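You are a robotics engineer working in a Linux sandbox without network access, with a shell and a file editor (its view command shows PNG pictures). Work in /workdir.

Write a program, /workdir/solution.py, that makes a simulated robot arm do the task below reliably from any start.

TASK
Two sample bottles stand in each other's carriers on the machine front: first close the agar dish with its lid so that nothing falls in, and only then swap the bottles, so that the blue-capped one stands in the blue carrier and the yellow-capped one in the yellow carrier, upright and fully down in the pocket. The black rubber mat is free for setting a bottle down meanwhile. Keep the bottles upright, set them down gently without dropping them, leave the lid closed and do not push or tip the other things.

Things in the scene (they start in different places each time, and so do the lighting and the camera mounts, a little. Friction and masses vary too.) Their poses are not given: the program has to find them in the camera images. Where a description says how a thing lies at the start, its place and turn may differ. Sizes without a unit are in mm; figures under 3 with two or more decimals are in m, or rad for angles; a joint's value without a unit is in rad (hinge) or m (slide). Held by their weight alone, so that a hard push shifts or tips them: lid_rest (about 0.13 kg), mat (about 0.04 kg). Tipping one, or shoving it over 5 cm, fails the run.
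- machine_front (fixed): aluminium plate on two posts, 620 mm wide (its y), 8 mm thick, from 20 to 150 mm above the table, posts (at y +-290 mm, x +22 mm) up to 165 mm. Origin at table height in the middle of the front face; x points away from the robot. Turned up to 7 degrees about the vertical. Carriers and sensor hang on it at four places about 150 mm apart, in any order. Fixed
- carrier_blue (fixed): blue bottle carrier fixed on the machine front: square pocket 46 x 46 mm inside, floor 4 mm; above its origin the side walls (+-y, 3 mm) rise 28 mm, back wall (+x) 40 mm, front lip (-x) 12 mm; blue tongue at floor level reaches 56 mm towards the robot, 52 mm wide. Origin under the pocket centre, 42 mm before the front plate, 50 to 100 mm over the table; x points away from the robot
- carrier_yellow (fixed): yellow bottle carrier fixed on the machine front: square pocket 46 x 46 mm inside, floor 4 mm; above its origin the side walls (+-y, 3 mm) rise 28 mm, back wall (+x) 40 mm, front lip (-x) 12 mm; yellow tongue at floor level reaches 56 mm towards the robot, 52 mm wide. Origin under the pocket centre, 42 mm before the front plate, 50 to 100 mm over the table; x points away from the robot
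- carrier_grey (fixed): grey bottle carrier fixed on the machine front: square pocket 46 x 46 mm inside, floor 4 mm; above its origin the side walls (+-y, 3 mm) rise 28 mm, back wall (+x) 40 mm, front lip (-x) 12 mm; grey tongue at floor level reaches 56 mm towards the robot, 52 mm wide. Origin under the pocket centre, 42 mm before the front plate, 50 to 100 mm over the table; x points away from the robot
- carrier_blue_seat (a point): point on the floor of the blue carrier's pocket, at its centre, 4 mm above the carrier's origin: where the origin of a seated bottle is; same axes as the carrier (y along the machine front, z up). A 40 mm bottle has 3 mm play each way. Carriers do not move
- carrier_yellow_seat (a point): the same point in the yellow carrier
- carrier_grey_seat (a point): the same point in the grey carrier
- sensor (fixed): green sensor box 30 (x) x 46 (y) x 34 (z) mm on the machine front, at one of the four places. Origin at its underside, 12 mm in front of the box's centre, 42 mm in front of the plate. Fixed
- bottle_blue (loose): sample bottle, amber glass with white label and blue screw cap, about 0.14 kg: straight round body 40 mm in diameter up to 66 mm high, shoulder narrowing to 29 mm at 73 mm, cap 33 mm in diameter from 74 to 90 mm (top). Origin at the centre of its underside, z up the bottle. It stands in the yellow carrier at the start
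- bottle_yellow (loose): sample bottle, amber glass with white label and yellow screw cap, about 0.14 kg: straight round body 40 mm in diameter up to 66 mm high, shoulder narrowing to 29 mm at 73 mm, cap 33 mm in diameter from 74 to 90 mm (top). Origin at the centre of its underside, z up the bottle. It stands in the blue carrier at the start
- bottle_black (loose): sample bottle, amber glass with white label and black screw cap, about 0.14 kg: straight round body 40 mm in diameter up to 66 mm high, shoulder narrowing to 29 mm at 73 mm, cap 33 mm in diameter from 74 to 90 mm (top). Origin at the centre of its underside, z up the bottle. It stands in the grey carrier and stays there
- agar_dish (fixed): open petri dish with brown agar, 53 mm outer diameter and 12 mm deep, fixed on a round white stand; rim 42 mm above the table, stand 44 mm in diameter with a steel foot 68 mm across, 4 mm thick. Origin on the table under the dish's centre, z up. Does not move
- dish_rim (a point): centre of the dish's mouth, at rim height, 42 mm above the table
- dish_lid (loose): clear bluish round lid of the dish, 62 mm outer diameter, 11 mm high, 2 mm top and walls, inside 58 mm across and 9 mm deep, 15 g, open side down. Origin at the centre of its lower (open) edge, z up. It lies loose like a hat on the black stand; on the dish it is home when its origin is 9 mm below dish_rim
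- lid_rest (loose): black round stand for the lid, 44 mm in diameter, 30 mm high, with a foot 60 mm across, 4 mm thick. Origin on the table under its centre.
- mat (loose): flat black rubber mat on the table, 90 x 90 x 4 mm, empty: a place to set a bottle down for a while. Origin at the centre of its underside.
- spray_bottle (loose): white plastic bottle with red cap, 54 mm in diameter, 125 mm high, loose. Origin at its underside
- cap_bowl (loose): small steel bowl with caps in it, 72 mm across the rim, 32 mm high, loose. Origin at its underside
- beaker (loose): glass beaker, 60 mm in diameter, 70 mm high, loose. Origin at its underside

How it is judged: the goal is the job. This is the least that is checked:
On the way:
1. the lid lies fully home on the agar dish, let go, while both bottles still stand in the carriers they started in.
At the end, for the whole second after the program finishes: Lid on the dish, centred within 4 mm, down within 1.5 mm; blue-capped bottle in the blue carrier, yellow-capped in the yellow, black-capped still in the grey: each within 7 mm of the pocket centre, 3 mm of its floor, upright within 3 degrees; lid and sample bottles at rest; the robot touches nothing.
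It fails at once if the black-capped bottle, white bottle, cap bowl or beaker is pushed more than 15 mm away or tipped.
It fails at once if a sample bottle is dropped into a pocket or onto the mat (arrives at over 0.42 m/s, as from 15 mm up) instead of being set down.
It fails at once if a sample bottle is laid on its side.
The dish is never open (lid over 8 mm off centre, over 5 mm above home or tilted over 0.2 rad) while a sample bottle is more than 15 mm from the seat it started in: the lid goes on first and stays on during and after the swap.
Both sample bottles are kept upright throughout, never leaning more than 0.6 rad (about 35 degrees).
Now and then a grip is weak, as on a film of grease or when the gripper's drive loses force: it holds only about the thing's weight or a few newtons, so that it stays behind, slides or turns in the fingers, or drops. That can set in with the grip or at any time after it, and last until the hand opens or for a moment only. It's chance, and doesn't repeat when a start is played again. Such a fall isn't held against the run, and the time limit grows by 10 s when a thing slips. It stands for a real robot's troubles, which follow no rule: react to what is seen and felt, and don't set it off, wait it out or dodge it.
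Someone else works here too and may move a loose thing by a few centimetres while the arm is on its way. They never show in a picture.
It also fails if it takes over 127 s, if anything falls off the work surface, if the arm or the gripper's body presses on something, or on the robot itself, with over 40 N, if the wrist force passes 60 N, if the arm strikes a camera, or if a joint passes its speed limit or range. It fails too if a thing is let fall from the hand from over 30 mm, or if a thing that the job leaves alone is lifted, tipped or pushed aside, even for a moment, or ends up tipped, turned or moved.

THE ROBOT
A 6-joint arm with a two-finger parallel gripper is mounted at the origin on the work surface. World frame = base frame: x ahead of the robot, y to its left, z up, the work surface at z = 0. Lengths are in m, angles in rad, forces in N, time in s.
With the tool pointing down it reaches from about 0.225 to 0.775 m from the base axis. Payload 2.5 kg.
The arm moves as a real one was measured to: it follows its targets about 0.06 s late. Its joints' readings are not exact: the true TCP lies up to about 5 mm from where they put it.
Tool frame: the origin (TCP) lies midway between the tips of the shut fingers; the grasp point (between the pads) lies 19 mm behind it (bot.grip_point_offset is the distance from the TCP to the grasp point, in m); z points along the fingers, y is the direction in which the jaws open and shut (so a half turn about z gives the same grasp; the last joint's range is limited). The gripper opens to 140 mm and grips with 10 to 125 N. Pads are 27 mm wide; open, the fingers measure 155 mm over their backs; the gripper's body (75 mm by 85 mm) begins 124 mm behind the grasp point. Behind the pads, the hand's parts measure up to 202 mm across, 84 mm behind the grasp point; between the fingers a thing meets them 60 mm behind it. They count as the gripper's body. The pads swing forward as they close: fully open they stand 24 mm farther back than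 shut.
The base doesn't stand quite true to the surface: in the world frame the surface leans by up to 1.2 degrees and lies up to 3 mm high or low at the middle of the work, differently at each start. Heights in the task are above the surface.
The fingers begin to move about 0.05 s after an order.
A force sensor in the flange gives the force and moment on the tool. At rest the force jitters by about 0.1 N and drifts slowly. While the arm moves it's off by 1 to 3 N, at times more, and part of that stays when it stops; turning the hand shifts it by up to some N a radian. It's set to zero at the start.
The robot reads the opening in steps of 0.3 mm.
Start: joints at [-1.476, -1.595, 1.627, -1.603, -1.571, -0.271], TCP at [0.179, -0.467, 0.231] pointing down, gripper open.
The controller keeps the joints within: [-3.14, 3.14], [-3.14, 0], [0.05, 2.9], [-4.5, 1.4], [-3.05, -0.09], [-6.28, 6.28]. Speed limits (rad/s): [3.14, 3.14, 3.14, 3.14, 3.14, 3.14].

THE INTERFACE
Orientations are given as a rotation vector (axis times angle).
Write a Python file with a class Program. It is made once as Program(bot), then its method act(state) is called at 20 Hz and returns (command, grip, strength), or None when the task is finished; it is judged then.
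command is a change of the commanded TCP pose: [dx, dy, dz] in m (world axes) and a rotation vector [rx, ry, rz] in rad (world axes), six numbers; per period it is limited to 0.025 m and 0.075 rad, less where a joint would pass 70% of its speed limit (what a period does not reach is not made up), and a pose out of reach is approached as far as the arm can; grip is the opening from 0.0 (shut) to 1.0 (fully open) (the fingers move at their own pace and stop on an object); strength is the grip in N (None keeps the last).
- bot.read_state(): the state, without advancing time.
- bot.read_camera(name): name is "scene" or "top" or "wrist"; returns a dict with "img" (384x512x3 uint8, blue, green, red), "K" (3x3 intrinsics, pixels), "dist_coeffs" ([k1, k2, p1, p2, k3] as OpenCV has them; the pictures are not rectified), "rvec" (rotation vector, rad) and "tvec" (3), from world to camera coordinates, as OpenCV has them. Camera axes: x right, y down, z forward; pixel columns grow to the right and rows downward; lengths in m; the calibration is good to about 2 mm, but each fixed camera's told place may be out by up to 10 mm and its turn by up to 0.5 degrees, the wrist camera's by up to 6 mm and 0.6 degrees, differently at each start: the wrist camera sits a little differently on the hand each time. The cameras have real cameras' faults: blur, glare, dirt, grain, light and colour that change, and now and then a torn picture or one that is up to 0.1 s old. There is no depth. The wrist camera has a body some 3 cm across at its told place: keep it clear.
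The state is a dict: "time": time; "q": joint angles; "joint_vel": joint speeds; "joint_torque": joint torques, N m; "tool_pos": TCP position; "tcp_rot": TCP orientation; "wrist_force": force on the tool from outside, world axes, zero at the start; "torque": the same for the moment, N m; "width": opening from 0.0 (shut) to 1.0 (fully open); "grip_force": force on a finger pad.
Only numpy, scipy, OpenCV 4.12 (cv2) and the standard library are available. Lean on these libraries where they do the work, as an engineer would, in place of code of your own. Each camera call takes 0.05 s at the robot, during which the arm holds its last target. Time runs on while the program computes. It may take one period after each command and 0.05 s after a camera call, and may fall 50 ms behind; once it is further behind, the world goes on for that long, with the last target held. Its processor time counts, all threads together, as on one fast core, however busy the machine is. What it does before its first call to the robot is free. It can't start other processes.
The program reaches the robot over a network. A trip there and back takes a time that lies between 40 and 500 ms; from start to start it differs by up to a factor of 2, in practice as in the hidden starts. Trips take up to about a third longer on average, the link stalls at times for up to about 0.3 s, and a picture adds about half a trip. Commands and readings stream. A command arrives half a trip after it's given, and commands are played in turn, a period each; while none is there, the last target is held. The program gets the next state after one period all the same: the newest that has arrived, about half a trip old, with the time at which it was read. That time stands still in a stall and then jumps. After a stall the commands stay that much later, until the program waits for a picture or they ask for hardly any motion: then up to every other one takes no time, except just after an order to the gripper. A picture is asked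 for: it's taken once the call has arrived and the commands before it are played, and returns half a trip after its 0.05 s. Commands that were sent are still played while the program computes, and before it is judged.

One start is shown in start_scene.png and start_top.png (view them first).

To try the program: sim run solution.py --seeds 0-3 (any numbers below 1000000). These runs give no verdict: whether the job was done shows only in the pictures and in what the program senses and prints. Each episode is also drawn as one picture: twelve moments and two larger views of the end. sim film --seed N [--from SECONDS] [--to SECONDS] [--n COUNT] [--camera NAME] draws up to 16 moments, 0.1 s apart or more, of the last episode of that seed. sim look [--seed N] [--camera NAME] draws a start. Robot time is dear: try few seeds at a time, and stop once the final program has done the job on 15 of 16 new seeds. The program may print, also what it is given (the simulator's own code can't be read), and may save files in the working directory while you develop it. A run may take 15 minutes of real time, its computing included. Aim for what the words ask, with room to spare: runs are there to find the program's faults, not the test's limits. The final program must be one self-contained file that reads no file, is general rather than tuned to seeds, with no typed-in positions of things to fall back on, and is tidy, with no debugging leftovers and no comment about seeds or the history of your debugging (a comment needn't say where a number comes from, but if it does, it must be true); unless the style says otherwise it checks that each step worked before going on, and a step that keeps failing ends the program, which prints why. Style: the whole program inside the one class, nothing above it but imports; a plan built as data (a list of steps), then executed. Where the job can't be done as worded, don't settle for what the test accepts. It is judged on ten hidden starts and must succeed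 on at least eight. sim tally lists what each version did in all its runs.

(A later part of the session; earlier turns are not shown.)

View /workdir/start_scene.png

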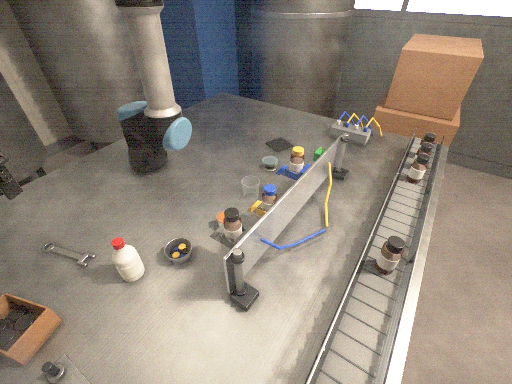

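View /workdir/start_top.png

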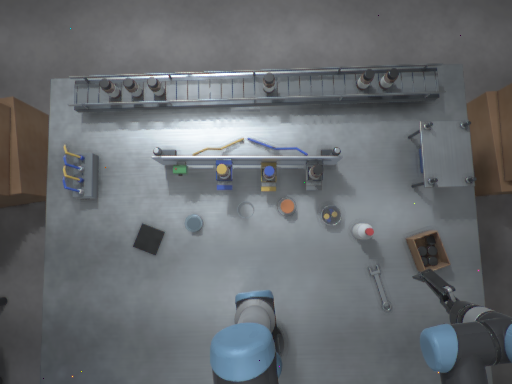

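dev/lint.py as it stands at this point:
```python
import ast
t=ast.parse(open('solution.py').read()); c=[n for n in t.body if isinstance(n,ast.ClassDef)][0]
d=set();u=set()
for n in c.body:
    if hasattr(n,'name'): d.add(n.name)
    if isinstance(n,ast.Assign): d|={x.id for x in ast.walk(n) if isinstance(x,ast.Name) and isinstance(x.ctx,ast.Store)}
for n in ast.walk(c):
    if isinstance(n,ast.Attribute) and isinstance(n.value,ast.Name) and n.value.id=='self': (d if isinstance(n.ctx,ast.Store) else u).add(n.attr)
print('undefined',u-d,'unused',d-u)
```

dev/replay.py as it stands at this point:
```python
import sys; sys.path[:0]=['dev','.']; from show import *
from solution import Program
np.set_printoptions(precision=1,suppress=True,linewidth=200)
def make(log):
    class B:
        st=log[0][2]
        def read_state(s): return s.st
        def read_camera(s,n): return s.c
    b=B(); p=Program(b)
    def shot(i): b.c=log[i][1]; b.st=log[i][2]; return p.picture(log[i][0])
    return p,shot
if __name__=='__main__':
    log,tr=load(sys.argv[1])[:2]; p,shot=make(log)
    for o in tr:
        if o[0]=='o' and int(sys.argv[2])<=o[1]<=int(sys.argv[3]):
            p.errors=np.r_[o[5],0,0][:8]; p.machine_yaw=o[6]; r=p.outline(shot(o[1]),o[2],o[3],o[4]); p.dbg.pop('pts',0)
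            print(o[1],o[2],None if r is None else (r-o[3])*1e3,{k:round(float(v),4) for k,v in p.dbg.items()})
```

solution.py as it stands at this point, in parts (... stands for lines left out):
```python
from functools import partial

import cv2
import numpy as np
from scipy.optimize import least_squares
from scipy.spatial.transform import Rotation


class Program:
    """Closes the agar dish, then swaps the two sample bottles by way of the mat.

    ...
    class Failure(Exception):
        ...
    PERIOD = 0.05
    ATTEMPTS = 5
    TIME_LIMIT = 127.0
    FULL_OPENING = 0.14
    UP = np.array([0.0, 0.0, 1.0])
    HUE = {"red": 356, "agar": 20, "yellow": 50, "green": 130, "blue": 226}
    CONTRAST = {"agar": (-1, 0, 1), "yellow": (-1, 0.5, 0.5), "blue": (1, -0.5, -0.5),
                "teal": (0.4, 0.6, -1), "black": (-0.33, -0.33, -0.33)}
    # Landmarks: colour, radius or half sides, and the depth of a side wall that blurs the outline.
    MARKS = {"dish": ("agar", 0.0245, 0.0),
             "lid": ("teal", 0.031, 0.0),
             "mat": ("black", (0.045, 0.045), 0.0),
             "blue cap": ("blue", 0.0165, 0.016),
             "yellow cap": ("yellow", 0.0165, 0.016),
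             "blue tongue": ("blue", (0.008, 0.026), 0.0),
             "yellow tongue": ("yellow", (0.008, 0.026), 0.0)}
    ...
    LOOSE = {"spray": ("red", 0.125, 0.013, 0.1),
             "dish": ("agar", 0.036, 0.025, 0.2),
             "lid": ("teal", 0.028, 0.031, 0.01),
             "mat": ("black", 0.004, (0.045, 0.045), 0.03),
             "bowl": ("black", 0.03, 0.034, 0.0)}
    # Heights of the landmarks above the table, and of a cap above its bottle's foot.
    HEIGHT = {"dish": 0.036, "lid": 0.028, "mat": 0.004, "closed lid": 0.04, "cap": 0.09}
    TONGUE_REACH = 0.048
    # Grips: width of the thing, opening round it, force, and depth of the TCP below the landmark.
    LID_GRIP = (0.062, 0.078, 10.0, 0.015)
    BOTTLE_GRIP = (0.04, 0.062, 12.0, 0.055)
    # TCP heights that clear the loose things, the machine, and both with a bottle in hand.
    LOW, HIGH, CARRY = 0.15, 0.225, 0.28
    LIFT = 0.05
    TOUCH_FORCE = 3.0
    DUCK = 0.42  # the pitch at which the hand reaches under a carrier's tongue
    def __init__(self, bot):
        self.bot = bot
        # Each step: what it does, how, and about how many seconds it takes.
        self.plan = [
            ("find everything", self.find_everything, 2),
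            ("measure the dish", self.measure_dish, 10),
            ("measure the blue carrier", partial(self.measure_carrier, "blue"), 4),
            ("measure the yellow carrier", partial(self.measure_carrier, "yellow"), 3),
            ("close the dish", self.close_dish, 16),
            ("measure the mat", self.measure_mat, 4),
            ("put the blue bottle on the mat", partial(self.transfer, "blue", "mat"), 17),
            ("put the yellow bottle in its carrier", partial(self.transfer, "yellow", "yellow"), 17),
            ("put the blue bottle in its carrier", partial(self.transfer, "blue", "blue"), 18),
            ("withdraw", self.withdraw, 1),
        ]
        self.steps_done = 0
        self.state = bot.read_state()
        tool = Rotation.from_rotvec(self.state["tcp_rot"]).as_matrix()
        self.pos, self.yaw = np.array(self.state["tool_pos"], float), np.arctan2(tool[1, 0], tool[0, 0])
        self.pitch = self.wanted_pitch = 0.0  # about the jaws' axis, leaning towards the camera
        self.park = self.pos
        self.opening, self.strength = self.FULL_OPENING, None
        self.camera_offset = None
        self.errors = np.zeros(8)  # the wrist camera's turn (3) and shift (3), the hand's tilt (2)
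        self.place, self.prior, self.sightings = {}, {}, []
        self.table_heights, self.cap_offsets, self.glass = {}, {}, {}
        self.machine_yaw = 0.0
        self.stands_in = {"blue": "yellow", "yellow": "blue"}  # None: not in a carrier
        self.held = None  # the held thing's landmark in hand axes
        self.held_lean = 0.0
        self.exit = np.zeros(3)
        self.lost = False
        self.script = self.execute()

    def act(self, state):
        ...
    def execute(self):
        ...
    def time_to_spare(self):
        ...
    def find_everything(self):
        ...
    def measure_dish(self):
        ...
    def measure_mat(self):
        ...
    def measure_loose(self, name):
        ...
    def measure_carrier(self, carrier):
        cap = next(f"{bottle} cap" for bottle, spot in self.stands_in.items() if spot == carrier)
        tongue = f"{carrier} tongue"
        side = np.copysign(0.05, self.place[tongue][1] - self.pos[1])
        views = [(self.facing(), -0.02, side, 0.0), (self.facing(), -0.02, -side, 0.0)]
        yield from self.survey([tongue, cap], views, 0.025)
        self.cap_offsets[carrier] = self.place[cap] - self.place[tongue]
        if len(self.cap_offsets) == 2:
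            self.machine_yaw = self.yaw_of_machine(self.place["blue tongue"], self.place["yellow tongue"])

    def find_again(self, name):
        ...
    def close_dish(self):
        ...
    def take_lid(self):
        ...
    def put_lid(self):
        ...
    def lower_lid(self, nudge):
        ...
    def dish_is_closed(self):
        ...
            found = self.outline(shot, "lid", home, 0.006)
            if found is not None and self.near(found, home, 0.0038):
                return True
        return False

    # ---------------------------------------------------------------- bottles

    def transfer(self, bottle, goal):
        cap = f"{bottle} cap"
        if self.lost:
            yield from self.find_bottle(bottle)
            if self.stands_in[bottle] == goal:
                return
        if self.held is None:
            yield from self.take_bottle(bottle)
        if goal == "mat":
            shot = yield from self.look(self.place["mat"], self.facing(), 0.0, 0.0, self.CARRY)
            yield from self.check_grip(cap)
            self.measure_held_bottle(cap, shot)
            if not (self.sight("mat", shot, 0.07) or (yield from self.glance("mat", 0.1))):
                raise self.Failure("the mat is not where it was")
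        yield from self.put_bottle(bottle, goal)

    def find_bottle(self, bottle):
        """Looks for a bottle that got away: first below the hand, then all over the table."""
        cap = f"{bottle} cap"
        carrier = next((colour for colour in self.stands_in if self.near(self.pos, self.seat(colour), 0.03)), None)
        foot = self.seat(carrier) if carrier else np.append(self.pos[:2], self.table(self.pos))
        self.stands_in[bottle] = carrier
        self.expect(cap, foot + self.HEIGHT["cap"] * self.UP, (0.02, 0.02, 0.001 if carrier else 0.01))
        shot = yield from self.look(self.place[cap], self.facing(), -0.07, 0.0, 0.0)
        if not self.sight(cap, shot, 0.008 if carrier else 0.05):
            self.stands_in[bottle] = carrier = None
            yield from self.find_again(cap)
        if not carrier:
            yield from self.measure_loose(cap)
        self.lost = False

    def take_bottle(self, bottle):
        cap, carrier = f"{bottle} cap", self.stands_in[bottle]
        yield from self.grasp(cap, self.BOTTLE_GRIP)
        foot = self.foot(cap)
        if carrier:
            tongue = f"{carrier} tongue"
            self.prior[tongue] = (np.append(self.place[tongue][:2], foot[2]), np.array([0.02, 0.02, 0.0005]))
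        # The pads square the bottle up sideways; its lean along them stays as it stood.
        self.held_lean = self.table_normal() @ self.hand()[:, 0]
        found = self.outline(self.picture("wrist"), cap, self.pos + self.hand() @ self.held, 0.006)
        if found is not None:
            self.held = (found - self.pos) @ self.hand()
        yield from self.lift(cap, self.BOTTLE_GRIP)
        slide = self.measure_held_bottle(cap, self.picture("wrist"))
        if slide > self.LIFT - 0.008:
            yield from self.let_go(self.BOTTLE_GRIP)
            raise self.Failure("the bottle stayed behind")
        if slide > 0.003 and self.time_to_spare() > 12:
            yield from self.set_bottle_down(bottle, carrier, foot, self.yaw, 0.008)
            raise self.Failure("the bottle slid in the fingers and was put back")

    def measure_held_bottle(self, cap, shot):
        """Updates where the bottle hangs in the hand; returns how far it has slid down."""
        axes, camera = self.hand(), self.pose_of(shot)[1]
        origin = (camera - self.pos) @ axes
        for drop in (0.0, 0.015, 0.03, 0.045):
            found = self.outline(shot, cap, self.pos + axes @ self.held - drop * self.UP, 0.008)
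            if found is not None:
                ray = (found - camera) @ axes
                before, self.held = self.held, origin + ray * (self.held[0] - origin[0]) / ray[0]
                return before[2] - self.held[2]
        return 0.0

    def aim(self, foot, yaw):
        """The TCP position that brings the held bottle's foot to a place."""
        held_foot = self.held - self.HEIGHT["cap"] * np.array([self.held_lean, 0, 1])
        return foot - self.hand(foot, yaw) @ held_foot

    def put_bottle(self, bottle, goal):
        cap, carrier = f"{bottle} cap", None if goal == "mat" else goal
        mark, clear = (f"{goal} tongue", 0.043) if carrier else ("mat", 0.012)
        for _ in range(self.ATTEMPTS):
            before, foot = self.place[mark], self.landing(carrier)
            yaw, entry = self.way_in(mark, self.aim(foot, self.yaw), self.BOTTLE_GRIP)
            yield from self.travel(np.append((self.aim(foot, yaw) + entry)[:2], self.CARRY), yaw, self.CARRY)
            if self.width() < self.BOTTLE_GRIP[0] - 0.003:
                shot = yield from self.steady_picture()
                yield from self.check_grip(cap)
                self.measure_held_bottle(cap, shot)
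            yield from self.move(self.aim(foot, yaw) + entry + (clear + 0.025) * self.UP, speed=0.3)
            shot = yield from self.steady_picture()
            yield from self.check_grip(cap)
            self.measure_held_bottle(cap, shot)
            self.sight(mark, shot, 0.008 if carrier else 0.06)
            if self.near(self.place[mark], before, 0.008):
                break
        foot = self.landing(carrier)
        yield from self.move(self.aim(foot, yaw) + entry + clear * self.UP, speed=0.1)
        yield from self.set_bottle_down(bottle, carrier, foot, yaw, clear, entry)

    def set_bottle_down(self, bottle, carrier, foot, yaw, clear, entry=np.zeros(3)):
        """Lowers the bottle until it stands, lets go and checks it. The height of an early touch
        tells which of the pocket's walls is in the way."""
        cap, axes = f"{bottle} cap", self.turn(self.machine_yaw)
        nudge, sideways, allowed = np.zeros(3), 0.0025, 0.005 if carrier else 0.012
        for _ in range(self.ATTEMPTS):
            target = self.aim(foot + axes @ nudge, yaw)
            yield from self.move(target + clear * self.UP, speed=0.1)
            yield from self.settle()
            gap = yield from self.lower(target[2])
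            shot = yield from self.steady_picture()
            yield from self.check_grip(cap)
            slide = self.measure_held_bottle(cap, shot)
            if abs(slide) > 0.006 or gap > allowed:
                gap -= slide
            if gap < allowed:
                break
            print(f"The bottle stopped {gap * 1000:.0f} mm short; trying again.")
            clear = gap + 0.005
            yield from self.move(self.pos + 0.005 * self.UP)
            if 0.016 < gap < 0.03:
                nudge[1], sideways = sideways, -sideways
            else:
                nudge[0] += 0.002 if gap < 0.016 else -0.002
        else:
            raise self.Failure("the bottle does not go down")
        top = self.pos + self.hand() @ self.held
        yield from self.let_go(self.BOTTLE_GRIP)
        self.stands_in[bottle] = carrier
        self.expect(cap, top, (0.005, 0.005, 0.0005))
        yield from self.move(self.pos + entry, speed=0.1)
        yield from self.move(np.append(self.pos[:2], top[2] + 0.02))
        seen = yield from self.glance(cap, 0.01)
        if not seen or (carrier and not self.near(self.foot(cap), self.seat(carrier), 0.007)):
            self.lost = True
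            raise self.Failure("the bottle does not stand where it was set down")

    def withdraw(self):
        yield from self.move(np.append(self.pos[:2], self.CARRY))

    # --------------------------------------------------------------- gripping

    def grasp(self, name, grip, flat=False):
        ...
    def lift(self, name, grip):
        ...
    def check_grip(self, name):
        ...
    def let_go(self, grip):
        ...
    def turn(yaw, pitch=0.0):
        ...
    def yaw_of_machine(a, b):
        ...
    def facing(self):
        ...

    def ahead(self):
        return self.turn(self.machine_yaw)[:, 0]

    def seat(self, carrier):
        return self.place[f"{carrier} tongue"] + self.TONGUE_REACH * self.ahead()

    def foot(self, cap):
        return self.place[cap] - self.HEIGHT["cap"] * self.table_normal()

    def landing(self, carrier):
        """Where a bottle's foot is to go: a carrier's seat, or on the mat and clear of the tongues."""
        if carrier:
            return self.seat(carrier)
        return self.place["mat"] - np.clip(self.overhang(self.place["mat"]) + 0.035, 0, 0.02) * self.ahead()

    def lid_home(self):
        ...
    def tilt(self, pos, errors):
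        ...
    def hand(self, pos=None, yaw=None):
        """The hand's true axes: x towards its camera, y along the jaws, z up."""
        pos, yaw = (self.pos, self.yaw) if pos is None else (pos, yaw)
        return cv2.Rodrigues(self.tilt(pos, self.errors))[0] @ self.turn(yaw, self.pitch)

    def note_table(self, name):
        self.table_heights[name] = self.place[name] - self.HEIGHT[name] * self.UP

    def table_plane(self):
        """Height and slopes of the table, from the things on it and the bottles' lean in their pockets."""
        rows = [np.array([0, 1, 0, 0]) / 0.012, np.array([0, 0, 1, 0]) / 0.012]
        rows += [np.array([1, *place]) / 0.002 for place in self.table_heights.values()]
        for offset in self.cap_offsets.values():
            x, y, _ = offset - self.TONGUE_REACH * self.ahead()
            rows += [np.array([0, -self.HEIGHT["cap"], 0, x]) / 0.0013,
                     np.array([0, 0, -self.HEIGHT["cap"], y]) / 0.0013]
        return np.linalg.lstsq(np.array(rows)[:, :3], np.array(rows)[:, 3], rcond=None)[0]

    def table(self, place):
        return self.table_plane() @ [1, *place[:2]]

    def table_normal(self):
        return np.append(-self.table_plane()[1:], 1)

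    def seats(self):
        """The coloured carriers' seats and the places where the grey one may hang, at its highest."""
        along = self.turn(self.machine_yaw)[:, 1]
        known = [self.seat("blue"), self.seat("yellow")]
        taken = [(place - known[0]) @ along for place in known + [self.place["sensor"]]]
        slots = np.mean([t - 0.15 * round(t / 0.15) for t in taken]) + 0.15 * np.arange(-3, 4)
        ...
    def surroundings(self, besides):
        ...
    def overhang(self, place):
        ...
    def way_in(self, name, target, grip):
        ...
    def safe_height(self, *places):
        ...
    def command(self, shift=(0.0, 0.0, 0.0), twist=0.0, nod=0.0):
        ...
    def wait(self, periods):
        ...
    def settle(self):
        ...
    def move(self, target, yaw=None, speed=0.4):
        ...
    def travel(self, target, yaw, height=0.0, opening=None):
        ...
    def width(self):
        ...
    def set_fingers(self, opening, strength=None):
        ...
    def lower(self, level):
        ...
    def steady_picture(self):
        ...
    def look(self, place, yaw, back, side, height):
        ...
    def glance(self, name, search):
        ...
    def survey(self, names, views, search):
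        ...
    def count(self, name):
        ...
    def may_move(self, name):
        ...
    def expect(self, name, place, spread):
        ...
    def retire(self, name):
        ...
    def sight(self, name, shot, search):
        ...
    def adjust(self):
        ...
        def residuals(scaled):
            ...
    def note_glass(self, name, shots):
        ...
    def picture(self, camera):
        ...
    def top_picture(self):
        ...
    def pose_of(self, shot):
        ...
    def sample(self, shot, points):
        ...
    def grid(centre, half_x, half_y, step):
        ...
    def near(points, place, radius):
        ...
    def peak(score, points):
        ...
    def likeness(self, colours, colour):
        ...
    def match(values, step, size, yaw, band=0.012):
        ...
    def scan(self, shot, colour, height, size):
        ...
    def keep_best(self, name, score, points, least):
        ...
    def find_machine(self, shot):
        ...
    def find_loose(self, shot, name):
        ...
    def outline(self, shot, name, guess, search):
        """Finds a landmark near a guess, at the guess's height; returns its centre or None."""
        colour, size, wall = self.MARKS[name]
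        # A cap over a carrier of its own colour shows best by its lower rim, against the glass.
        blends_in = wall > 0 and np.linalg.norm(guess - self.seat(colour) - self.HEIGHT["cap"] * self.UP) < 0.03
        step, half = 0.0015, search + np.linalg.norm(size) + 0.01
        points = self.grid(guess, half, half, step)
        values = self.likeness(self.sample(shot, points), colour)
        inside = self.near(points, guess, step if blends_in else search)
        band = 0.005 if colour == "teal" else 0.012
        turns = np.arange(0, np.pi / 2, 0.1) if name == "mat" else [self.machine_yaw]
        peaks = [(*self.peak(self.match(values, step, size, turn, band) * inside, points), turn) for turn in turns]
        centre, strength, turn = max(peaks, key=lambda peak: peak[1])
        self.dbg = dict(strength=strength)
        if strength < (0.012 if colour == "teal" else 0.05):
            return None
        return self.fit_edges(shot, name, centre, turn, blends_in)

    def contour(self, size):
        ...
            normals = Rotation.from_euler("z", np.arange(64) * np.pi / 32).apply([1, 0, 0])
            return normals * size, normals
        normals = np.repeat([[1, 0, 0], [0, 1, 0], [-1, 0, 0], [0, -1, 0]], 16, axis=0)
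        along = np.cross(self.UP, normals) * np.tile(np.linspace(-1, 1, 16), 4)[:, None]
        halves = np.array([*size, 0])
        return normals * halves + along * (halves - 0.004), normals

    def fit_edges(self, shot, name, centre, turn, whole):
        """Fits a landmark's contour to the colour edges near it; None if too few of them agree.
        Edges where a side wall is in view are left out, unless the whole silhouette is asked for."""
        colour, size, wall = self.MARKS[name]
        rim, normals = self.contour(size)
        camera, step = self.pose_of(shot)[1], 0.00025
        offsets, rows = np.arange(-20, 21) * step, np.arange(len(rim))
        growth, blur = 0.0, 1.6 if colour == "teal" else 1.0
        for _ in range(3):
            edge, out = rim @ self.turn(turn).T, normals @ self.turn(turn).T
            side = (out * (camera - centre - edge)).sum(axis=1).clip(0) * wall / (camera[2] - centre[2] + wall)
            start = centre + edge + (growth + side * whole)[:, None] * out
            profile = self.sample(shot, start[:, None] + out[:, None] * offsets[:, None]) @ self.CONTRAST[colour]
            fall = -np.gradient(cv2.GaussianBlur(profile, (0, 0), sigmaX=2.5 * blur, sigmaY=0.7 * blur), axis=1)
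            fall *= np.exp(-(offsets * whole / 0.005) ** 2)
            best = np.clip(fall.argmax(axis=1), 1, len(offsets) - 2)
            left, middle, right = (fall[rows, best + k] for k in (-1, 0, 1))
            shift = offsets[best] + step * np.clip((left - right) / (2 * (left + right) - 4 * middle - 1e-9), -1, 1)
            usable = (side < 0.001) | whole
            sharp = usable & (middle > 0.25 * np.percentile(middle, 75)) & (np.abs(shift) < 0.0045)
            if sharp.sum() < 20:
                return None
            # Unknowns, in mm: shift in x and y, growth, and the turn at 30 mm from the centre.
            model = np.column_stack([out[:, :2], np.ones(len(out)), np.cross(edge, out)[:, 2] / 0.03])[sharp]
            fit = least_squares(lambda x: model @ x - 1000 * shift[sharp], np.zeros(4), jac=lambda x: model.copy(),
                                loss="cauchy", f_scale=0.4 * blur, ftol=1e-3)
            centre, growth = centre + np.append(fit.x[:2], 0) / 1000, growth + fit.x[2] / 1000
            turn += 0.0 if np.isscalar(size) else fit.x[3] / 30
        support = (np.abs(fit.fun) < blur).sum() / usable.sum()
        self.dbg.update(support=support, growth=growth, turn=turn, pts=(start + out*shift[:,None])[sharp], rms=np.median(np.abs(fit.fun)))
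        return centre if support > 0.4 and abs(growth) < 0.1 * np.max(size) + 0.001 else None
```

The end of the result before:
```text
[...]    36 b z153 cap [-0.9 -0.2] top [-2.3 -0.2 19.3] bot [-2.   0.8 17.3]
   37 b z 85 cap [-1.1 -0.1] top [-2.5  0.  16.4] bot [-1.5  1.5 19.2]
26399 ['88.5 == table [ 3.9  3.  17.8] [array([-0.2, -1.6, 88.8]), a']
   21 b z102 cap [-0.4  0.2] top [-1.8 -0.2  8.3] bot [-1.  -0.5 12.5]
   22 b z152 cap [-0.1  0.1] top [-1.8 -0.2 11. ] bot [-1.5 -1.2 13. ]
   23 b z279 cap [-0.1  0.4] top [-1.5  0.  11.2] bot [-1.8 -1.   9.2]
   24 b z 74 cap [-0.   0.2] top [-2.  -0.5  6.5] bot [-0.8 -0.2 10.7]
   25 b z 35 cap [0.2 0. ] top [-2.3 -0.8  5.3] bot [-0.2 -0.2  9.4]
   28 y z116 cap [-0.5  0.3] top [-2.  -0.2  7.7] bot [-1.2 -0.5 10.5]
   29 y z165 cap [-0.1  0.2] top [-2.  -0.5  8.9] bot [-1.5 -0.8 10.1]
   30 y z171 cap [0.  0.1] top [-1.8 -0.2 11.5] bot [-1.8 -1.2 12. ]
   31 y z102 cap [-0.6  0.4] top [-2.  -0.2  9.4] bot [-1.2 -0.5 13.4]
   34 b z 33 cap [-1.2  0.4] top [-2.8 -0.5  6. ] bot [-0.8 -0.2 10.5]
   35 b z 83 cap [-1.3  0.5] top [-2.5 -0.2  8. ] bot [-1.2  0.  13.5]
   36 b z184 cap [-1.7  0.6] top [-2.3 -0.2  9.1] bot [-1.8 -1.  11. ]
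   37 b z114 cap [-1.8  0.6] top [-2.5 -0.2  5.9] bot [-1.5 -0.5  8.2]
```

```bash
cd /workdir; cp solution.py dev/v1.py; python3 - <<'E'
s=open('solution.py').read()
def rep(a,b,n=1):
    global s
    assert s.count(a)>=1,a
    s=s.replace(a,b)
def between(a,b,new):
    global s
    i=s.index(a); j=s.index(b,i) if b else len(s); s=s[:i]+new+s[j:]
between('    def transfer(','    def withdraw','''    def transfer(self, bottle, goal):
        cap = f"{bottle} cap"
        if self.lost:
            yield from self.find_bottle(bottle)
            if self.stands_in[bottle] == goal:
                return
        if self.held is None:
            yield from self.take_bottle(bottle)
        if goal == "mat":
            shot = yield from self.look(self.place["mat"], self.facing(), 0.0, 0.0, self.CARRY)
            yield from self.check_bottle(cap, shot)
            if not (self.sight("mat", shot, 0.07) or (yield from self.glance("mat", 0.1))):
                raise self.Failure("the mat is not where it was")
        yield from self.put_bottle(bottle, None if goal == "mat" else goal)

    def find_bottle(self, bottle):
        """Looks for a bottle that got away: first below the hand, then all over the table."""
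        cap = f"{bottle} cap"
        carrier = next((colour for colour in self.stands_in if self.near(self.pos, self.seat(colour), 0.03)), None)
        foot = self.seat(carrier) if carrier else np.append(self.pos[:2], self.table(self.pos))
        self.stands_in[bottle] = None
        self.expect(cap, foot + self.HEIGHT["cap"] * self.UP, (0.02, 0.02, 0.001 if carrier else 0.01))
        shot = yield from self.look(self.place[cap], self.facing(), -0.07, 0.0, 0.0)
        if carrier and self.stands_at(shot, foot, bottle):
            self.stands_in[bottle] = carrier
        else:
            if carrier or not self.sight(cap, shot, 0.05):
                yield from self.find_again(cap)
            yield from self.measure_loose(cap)
        self.lost = False

    def take_bottle(self, bottle):
        cap, carrier = f"{bottle} cap", self.stands_in[bottle]
        yield from self.grasp(cap, self.BOTTLE_GRIP)
        self.held = self.held - self.HEIGHT["cap"] * self.UP
        foot = self.pos + self.hand() @ self.held
        if carrier:  # the cap's height also tells the height of the carrier's floor
            tongue = f"{carrier} tongue"
            self.prior[tongue] = (np.append(self.place[tongue][:2], foot[2]), np.array([0.02, 0.02, 0.0005]))
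        shot = self.picture("wrist")
        self.label_bias = np.clip(self.label_drop(shot, self.pos + self.held[2] * self.hand()[:, 2]) or 0.0, -0.01, 0.01)
        self.measure_held_foot(shot)
        foot = self.pos + self.hand() @ self.held
        yield from self.lift(cap, self.BOTTLE_GRIP)
        slide = yield from self.check_bottle(cap, self.picture("wrist"))
        if slide > self.LIFT - 0.008:
            yield from self.let_go(self.BOTTLE_GRIP)
            raise self.Failure("the bottle stayed behind")
        if slide > 0.004 and self.time_to_spare() > 12:
            yield from self.set_bottle_down(bottle, carrier, foot, 0.008)
            raise self.Failure("the bottle slid in the fingers and was put back")

    def check_bottle(self, cap, shot):
        """Updates where the held bottle's foot hangs; returns how far it has slid down."""
        yield from self.check_grip(cap)
        drop = self.label_drop(shot, self.pos + self.held[2] * self.hand()[:, 2])
        slide = 0.0 if drop is None or abs(drop - self.label_bias) < 0.0025 else drop - self.label_bias
        self.held = self.held - slide * self.UP
        self.measure_held_foot(shot)
        return slide

    def measure_held_foot(self, shot):
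        shift = self.label_shift(shot, self.pos + self.hand() @ self.held)
        if shift is not None:
            self.held = self.held + shift

    def aim(self, foot, yaw):
        """The TCP position that brings the held bottle's foot to a place."""
        return foot - self.hand(foot, yaw) @ self.held

    def put_bottle(self, bottle, carrier):
        """Brings the bottle over a carrier, or over the mat if that is None, and sets it down."""
        cap = f"{bottle} cap"
        mark, clear = (f"{carrier} tongue", 0.043) if carrier else ("mat", 0.012)
        for _ in range(self.ATTEMPTS):
            before, foot = self.place[mark], self.landing(carrier)
            yaw, entry = self.way_in(mark, self.aim(foot, self.yaw), self.BOTTLE_GRIP)
            yield from self.travel(np.append((self.aim(foot, yaw) + entry)[:2], self.CARRY), yaw, self.CARRY)
            if self.width() < self.BOTTLE_GRIP[0] - 0.003:
                yield from self.check_bottle(cap, (yield from self.steady_picture()))
            yield from self.move(self.aim(foot, yaw) + entry + (clear + 0.025) * self.UP, speed=0.3)
            shot = yield from self.steady_picture()
            yield from self.check_bottle(cap, shot)
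            self.sight(mark, shot, 0.008 if carrier else 0.06)
            if self.near(self.place[mark], before, 0.008):
                break
        foot = self.landing(carrier)
        yield from self.move(self.aim(foot, yaw) + entry + clear * self.UP, speed=0.1)
        yield from self.set_bottle_down(bottle, carrier, foot, clear, entry)

    def set_bottle_down(self, bottle, carrier, foot, clear, entry=np.zeros(3)):
        """Lowers the bottle until it stands, lets go and checks it. The height of an early touch
        tells which of the pocket's walls is in the way."""
        cap, axes = f"{bottle} cap", self.turn(self.machine_yaw)
        nudge, sideways, allowed = np.zeros(3), 0.0025, 0.005 if carrier else 0.012
        for _ in range(self.ATTEMPTS):
            target = self.aim(foot + axes @ nudge, self.yaw)
            yield from self.move(target + clear * self.UP, speed=0.1)
            yield from self.settle()
            gap = yield from self.lower(target[2])
            slide = yield from self.check_bottle(cap, (yield from self.steady_picture()))
            if abs(slide) > 0.005 or gap > allowed:
                gap -= slide
            if gap < allowed:
                break
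            print(f"The bottle stopped {gap * 1000:.0f} mm short; trying again.")
            clear = gap + 0.005
            yield from self.move(self.pos + 0.005 * self.UP)
            if 0.016 < gap < 0.03:
                nudge[1], sideways = sideways, -sideways
            else:
                nudge[0] += 0.002 if gap < 0.016 else -0.002
        else:
            raise self.Failure("the bottle does not go down")
        foot = self.pos + self.hand() @ self.held
        yield from self.let_go(self.BOTTLE_GRIP)
        self.stands_in[bottle] = carrier
        self.expect(cap, foot + self.HEIGHT["cap"] * self.UP, (0.005, 0.005, 0.0005))
        yield from self.move(self.pos + entry, speed=0.1)
        yield from self.move(np.append(self.pos[:2], self.place[cap][2] + 0.02))
        shot = yield from self.steady_picture()
        if not (self.stands_at(shot, foot, bottle) or self.stands_at(self.picture("wrist"), foot, bottle)):
            self.lost = True
            raise self.Failure("the bottle does not stand where it was set down")

''')
s+='''
    def towards_camera(self, shot, foot, spread):
        """Level unit vectors round a bottle's axis, on the side that the camera sees."""
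        x, y, _ = self.pose_of(shot)[1] - foot
        return Rotation.from_euler("z", np.arctan2(y, x) + np.linspace(-spread, spread, 21)).apply([1, 0, 0])

    def label_drop(self, shot, foot):
        """How much lower than expected a bottle's label is, by its upper edge; None if it is not seen."""
        step = 0.0005
        heights = np.arange(-0.06, 0.11, step)
        axis = foot + heights[:, None, None] * self.hand()[:, 2]
        profile = self.sample(shot, axis + self.LABEL_RADIUS * self.towards_camera(shot, foot, 0.5))
        profile = np.log(profile.mean(axis=1) @ self.CONTRAST["white"] + 10)
        # Each candidate edge needs white label all the way below it and dark glass above.
        edges = np.flatnonzero((heights > self.LABEL[1] - 0.06) & (heights < self.LABEL[1] + 0.035))
        contrast = [min(profile[k - 56:k - 30].mean(), profile[k - 30:k - 4].mean()) - profile[k + 4:k + 26].mean()
                    for k in edges]
        self.dbg = dict(strength=max(contrast))
        if max(contrast) < 0.06:
            return None
        around = edges[np.argmax(contrast)] + np.arange(-14, 15)
        fall = -gaussian_filter1d(np.exp(profile), 4, order=1)
        return self.LABEL[1] - heights[around[fall[around].argmax()]]

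    def label_shift(self, shot, foot):
        """How far to the side of a place, in hand axes, a bottle's foot is, by its label's lower edge."""
        shifts = self.grid(np.zeros(3), 0.006, 0.006, 0.0003)
        centres = foot + (shifts.reshape(-1, 1, 3) + self.LABEL[0] * self.UP) @ self.hand().T
        out = self.towards_camera(shot, foot, 0.95)
        inner, outer = (self.sample(shot, centres + (self.LABEL_RADIUS + side) * out) @ self.CONTRAST["white"]
                        for side in (-0.0006, 0.0006))
        score = cv2.GaussianBlur((inner - outer).mean(axis=1).reshape(shifts.shape[:2]), (0, 0), 1.0)
        shift, strength = self.peak(score, shifts)
        self.dbg = dict(strength=strength)
        return shift if strength > 3 and np.abs(shift).max() < 0.0055 else None

    def stands_at(self, shot, foot, bottle):
        """Whether an upright bottle with the right cap is seen within a few mm of a place."""
        drop = self.label_drop(shot, foot)
        top = self.sample(shot, self.grid(foot + self.HEIGHT["cap"] * self.UP, 0.008, 0.008, 0.001))
        self.dbg['cap']=np.median(top @ self.CONTRAST[bottle])
        return drop is not None and abs(drop) < 0.02 and np.median(top @ self.CONTRAST[bottle]) > 8
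'''
rep("from scipy.optimize","from scipy.ndimage import gaussian_filter1d\nfrom scipy.optimize")
rep('"black": (-0.33, -0.33, -0.33)}','"black": (-0.33, -0.33, -0.33), "white": (0.7, 0.3, 0)}')
rep("    TONGUE_REACH = 0.048\n","    TONGUE_REACH = 0.048  # from the middle of a tongue's coloured end to the carrier's seat\n    LABEL, LABEL_RADIUS = (0.018, 0.056), 0.0203  # heights of a label's edges above the bottle's foot\n")
between("        # A cap over a carrier","        step, half","")
rep("colour, size, wall = self.MARKS[name]\n        step, half","colour, size, _ = self.MARKS[name]\n        step, half")
rep("step if blends_in else search","search"); rep(", turn, blends_in)",", turn)"); rep("turn, whole):","turn):")
rep(", unless the whole silhouette is asked for","")
rep("(growth + side * whole)[:, None] * out","growth * out"); rep("            fall *= np.exp(-(offsets * whole / 0.005) ** 2)\n","")
rep("usable = (side < 0.001) | whole","usable = side < 0.001"); rep(".sum(axis=1).clip(0) * wall / (camera[2] - centre[2] + wall)",".sum(axis=1) * wall / (camera[2] - centre[2])")
rep("self.held_lean = 0.0","self.label_bias = 0.0")
rep("# the held thing's landmark in hand axes","# the held lid's middle or the held bottle's foot, in hand axes")
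between("    def foot(self","    def landing","")
between("    def table_plane","    def seats",'''    def table(self, place):
        """The table's height at a place, from the things measured on it."""
        rows = [[1, *spot] for spot in self.table_heights.values()]
        rows = np.array(rows + [[0, 0.2, 0, 0], [0, 0, 0.2, 0]])  # the last two favour a level table
        return np.linalg.lstsq(rows[:, :3], rows[:, 3], rcond=None)[0] @ [1, *place[:2]]

''')
rep("self.table_heights, self.cap_offsets, self.glass = {}, {}, {}","self.table_heights, self.glass = {}, {}")
rep('''        self.cap_offsets[carrier] = self.place[cap] - self.place[tongue]
        if len(self.cap_offsets) == 2:''','''        if self.count("blue tongue") and self.count("yellow tongue"):''')
open('solution.py','w').write(s)
w=open('dev/wrap.py').read()
a=w.index('    def measure_held_bottle'); b=w.index('    def act(')
w=w[:a]+'''    def check_bottle(s,*a):
        r=yield from super().check_bottle(*a); s.say(('==' if abs(r)>.002 else '  ')+' slide %.1f'%(r*1e3),len(s.log)-1,s.held*1e3,'bias %.1f'%(s.label_bias*1e3),'str %.1f'%s.dbg['strength']); return r
    def stands_at(s,shot,foot,b):
        r=super().stands_at(shot,foot,b); d=dict(s.dbg); dr=s.label_drop(shot,foot); sh=s.label_shift(shot,s.seat(b))
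        s.say('== stands' if sh is not None or not r else '  stands',len(s.log)-1,r,{k:round(float(v),2) for k,v in d.items()},dr and round(dr*1e3,1),None if sh is None else sh*1e3); return r
'''+w[b:]
open('dev/wrap.py','w').write(w)
E
python3 dev/lint.py
cat > dev/lab3.py <<'E'
import sys; sys.path[:0]=['dev','.']; from replay import *
from scipy.spatial.transform import Rotation as R
for a in ['14348','17404','17403','17406','26394','26400','26401','26399']:
    log,tr=load(a)[:2]; p,shot=make(log); print(a)
    last={o[1]:o for o in tr if o[0]=='o' and 'cap' in o[2]}; row=''
    for i,o in last.items():
        st=log[i][2]; p.errors=o[5]; sh=shot(i); m=R.from_rotvec(st['tcp_rot']).as_matrix(); p.pos=sh['tcp']; p.yaw=np.arctan2(m[1,0],m[0,0]); ax=p.hand()
        if .2<st['width']<.3:
            f=p.pos-.035*ax[:,2]; d=p.label_drop(sh,f); c=p.dbg['strength']; s=p.label_shift(sh,f-(d or 0)*ax[:,2]*(abs(d or 0)>.004))
            row+='  %d: %s (%.2f) %s %.0f|'%(i,d and round(d*1e3,1),c,s if s is None else s[:2]*1e3,p.dbg['strength'])
        elif .4<st['width']<.6:
            r=p.stands_at(sh,o[3]-[0,0,.09],o[2].split()[0]); row+='  <%d %s %.2f %.0f %s>\n'%(i,r,p.dbg['strength'],p.dbg['cap'],round((p.label_drop(sh,o[3]-[0,0,.09]) or 9)*1e3))
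    print(row)
E
python3 dev/lab3.py
```

```text
undefined set() unused {'act', '__init__', 'beak', 'res'}
14348
  <20 True 0.24 58 1>
  21: 4.0 (0.17) [0.  0.9] 13|  22: 4.0 (0.47) [0.  1.2] 17|  24: 3.0 (0.26) [0.  0.9] 15|  25: 3.5 (0.26) [ 0.  -0.6] 12|  <26 True 0.16 48 4>
  <27 True 0.29 64 2>
  28: 3.0 (0.26) [-0.3  0. ] 17|  29: 60.0 (0.28) [ 3.3 -4.5] 11|  30: 14.0 (0.28) [-0.9  0.6] 16|  <31 True 0.27 56 6>
  <32 True 0.29 70 3>
  33: 3.5 (0.26) [0.3 0.6] 21|  34: 54.0 (0.32) None 9|  35: 8.5 (0.26) [-0.9  0.6] 16|  <36 True 0.28 63 6>
  <37 True 0.29 70 4>
  38: 3.5 (0.28) [0.  0.3] 17|  39: 50.0 (0.33) None 8|  40: 3.5 (0.52) [0.  0.3] 21|  41: 3.0 (0.31) [0.3 0.6] 19|  <42 True 0.28 71 9>
  <43 True 0.18 49 5>
  44: -0.5 (0.28) [ 0.  -0.3] 13|  45: 0.5 (0.29) [-0.6 -0.3] 15|  46: 49.0 (0.38) None 9|  47: 1.0 (0.20) [-0.6  0.6] 15|  <48 True 0.23 63 7>

17404
  <20 True 0.47 77 -1>
  21: 7.0 (0.59) [0.6 0. ] 36|  22: 56.5 (0.50) [1.2 0.6] 36|  <24 True 0.50 77 -1>
  <25 True 0.46 77 -2>
  26: 3.5 (0.59) [ 1.2 -0.3] 36|  27: 3.0 (0.62) [ 0.9 -0.3] 50|  29: 2.0 (0.60) [1.2 0. ] 39|  30: 1.5 (0.56) [1.8 0. ] 31|  <31 True 0.43 68 6>
  <32 True 0.45 117 -1>
  33: 2.0 (0.56) [0.6 0. ] 34|  34: 2.0 (0.64) [ 0.3 -0.3] 50|  35: 2.5 (0.63) [ 0.6 -0.3] 51|  36: 2.5 (0.57) [ 0.9 -0.3] 35|  <37 True 0.46 115 -2>
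  <38 True 0.43 75 -2>
  39: -0.5 (0.57) [0.9 0. ] 33|  40: -0.0 (0.62) [ 0.3 -0.3] 36|  41: 0.5 (0.65) [ 0.  -0.3] 55|  42: 0.5 (0.59) [ 0.3 -0.3] 37|  <43 True 0.44 79 1>

17403
  <20 True 0.59 50 -4>
  21: 1.0 (0.77) [0.  0.9] 23|  22: 1.5 (0.79) [-0.9  0.3] 20|  24: 0.5 (0.56) [0.  1.2] 22|  25: -0.5 (0.54) [0.3 1.2] 19|  <26 True 0.37 66 3>
  <27 True 0.43 60 0>
  28: 2.0 (0.60) [-0.9 -0.3] 14|  29: 2.0 (0.59) [-0.9  0. ] 21|  30: 2.0 (0.76) [-0.9  0. ] 26|  31: -1.0 (0.72) [-0.3  0.9] 24|  <32 True 0.55 68 -2>
  <33 True 0.42 41 -1>
  34: -3.0 (0.54) [-0.6  1.2] 20|  35: -2.5 (0.58) [-1.2  0.3] 24|  36: -0.5 (0.63) [-1.5  0. ] 18|  37: 0.5 (0.63) [-1.2  0. ] 16|  <38 True 0.47 47 4>

17406
  <20 True 0.47 53 -2>
  21: -0.5 (0.63) [ 0.6 -0.6] 30|  22: 0.5 (0.66) [ 0.6 -0.3] 36|  24: 1.5 (0.57) [1.2 0. ] 23|  25: 2.0 (0.53) [ 1.8 -0.3] 19|  <26 True 0.39 33 9>
  <27 True 0.49 99 0>
  28: 1.0 (0.66) [ 0.6 -0.3] 29|  29: 1.0 (0.70) [0.6 0. ] 37|  30: 2.0 (0.70) [ 0.6 -0.3] 37|  31: 2.5 (0.66) [ 1.2 -0.3] 32|  <32 True 0.50 73 -1>
  <33 True 0.38 29 0>
  34: -1.0 (0.58) [ 0.9 -0.3] 15|  35: -0.5 (0.60) [0.6 0.3] 25|  36: 1.0 (0.68) [0.3 0. ] 37|  37: -0.0 (0.63) [ 0.3 -0.3] 32|  <38 True 0.48 55 3>
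  <39 True 0.48 53 2>

26394
  <20 True 0.47 54 -1>
  21: -2.0 (0.63) [ 0.3 -0.9] 30|  22: 47.5 (0.57) [0.9 0. ] 24|  <23 True 0.44 54 -1>
  24: -1.5 (0.62) [ 0.3 -0.3] 30|  25: -1.0 (0.65) [ 0.  -0.3] 36|  26: -1.5 (0.65) [-0.3  0. ] 26|  27: -2.0 (0.60) [0.3 0. ] 23|  28: -1.5 (0.54) [1.2 0. ] 23|  <29 True 0.38 31 8>
  <30 True 0.50 81 0>
  31: 0.5 (0.67) [0.6 0. ] 29|  32: 0.5 (0.70) [0.3 0. ] 37|  33: 1.0 (0.70) [ 0.3 -0.3] 35|  34: 1.0 (0.65) [ 0.9 -0.3] 32|  <35 True 0.48 72 3>
  <36 True 0.37 37 -2>
  37: -2.5 (0.55) [ 0.  -0.3] 19|  38: -2.0 (0.59) [0. 0.] 26|  39: -1.0 (0.70) [-0.3 -0.3] 29|  40: -8.0 (0.68) [ 0.3 -0.3] 30|  <41 True 0.45 55 5>

26400
  <20 True 0.55 82 -1>
  21: 1.5 (0.74) [-0.3  0. ] 34|  22: 2.0 (0.75) [-1.2  0. ] 18|  23: 0.5 (0.63) [0. 0.] 46|  <24 True 0.55 80 11>
  <25 True 0.58 82 1>
  26: 3.5 (0.65) [ 0.9 -0.6] 48|  27: 12.0 (0.76) [-1.5  0.3] 13|  28: 11.5 (0.72) [-0.3 -0.3] 43|  <29 True 0.52 80 5>
  <30 True 0.56 81 0>
  31: 2.0 (0.75) [0. 0.] 37|  32: 2.5 (0.76) [-0.9  0.3] 15|  33: 3.0 (0.60) None -0|  34: 2.0 (0.78) [0.  0.3] 28|  35: -0.0 (0.73) [1.2 0.6] 27|  <36 True 0.50 55 0>
  <37 True 0.54 110 -1>
  38: 1.5 (0.72) [-0.3  0.3] 34|  39: 2.0 (0.78) [-0.6  0.6] 29|  40: 2.0 (0.77) [-0.9  0.3] 22|  41: 2.0 (0.74) [0.  0.6] 31|  <42 True 0.58 113 4>
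  <43 True 0.53 55 -4>
  44: -1.5 (0.71) [0.9 0.9] 28|  45: -1.0 (0.74) [0.  0.9] 38|  46: -0.0 (0.78) [-0.6  0.6] 31|  47: -1.0 (0.74) [-0.3  0.6] 35|  <48 True 0.45 43 8>
  <49 True 0.49 74 4>

26401
  <20 True 0.57 98 -3>
  21: -0.5 (0.74) [0.3 1.2] 40|  22: -0.0 (0.77) [-0.6  0.9] 41|  23: 0.5 (0.84) [-0.6  0.6] 47|  24: -0.0 (0.76) [0.9 0.9] 46|  25: -1.0 (0.73) [1.2 0.9] 39|  <26 True 0.54 80 2>
  <27 True 0.56 118 -2>
  28: -1.0 (0.76) [-0.3  1.8] 37|  29: -0.5 (0.80) [-0.6  1.2] 39|  30: -0.0 (0.80) [-0.6  0.9] 43|  31: 1.0 (0.75) [0.6 1.5] 42|  <32 True 0.51 112 -1>
  <33 True 0.53 94 -7>
  34: -3.0 (0.68) [0.3 1.2] 46|  35: -2.0 (0.75) [-0.3  0.9] 48|  36: -1.5 (0.77) [-0.9  0.9] 37|  37: -2.5 (0.73) [-0.6  1.8] 37|  <38 True 0.54 94 0>

26399
  <20 True 0.37 76 -1>
  21: -2.5 (0.53) [-0.3 -0.9] 34|  22: -1.5 (0.60) [-0.6 -0.6] 41|  23: -1.5 (0.56) [-1.2 -0.6] 30|  24: -2.0 (0.49) [-0.3 -0.9] 28|  25: -2.5 (0.48) [ 0.3 -0.9] 24|  <26 True 0.30 63 -1>
  <27 True 0.41 71 0>
  28: -2.5 (0.58) [-0.6 -0.9] 28|  29: -2.0 (0.65) [-0.9 -0.6] 31|  30: -1.5 (0.67) [-0.9 -0.6] 38|  31: -1.5 (0.59) [-0.3 -0.9] 36|  <32 True 0.43 77 3>
  <33 True 0.29 56 -5>
  34: -4.5 (0.48) [ 1.2 -1.2] 27|  35: -3.5 (0.51) [-0.3 -0.6] 35|  36: -2.5 (0.58) [-0.9 -0.6] 34|  37: -3.0 (0.56) [-0.6 -0.9] 23|  <38 True 0.40 54 9>
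```

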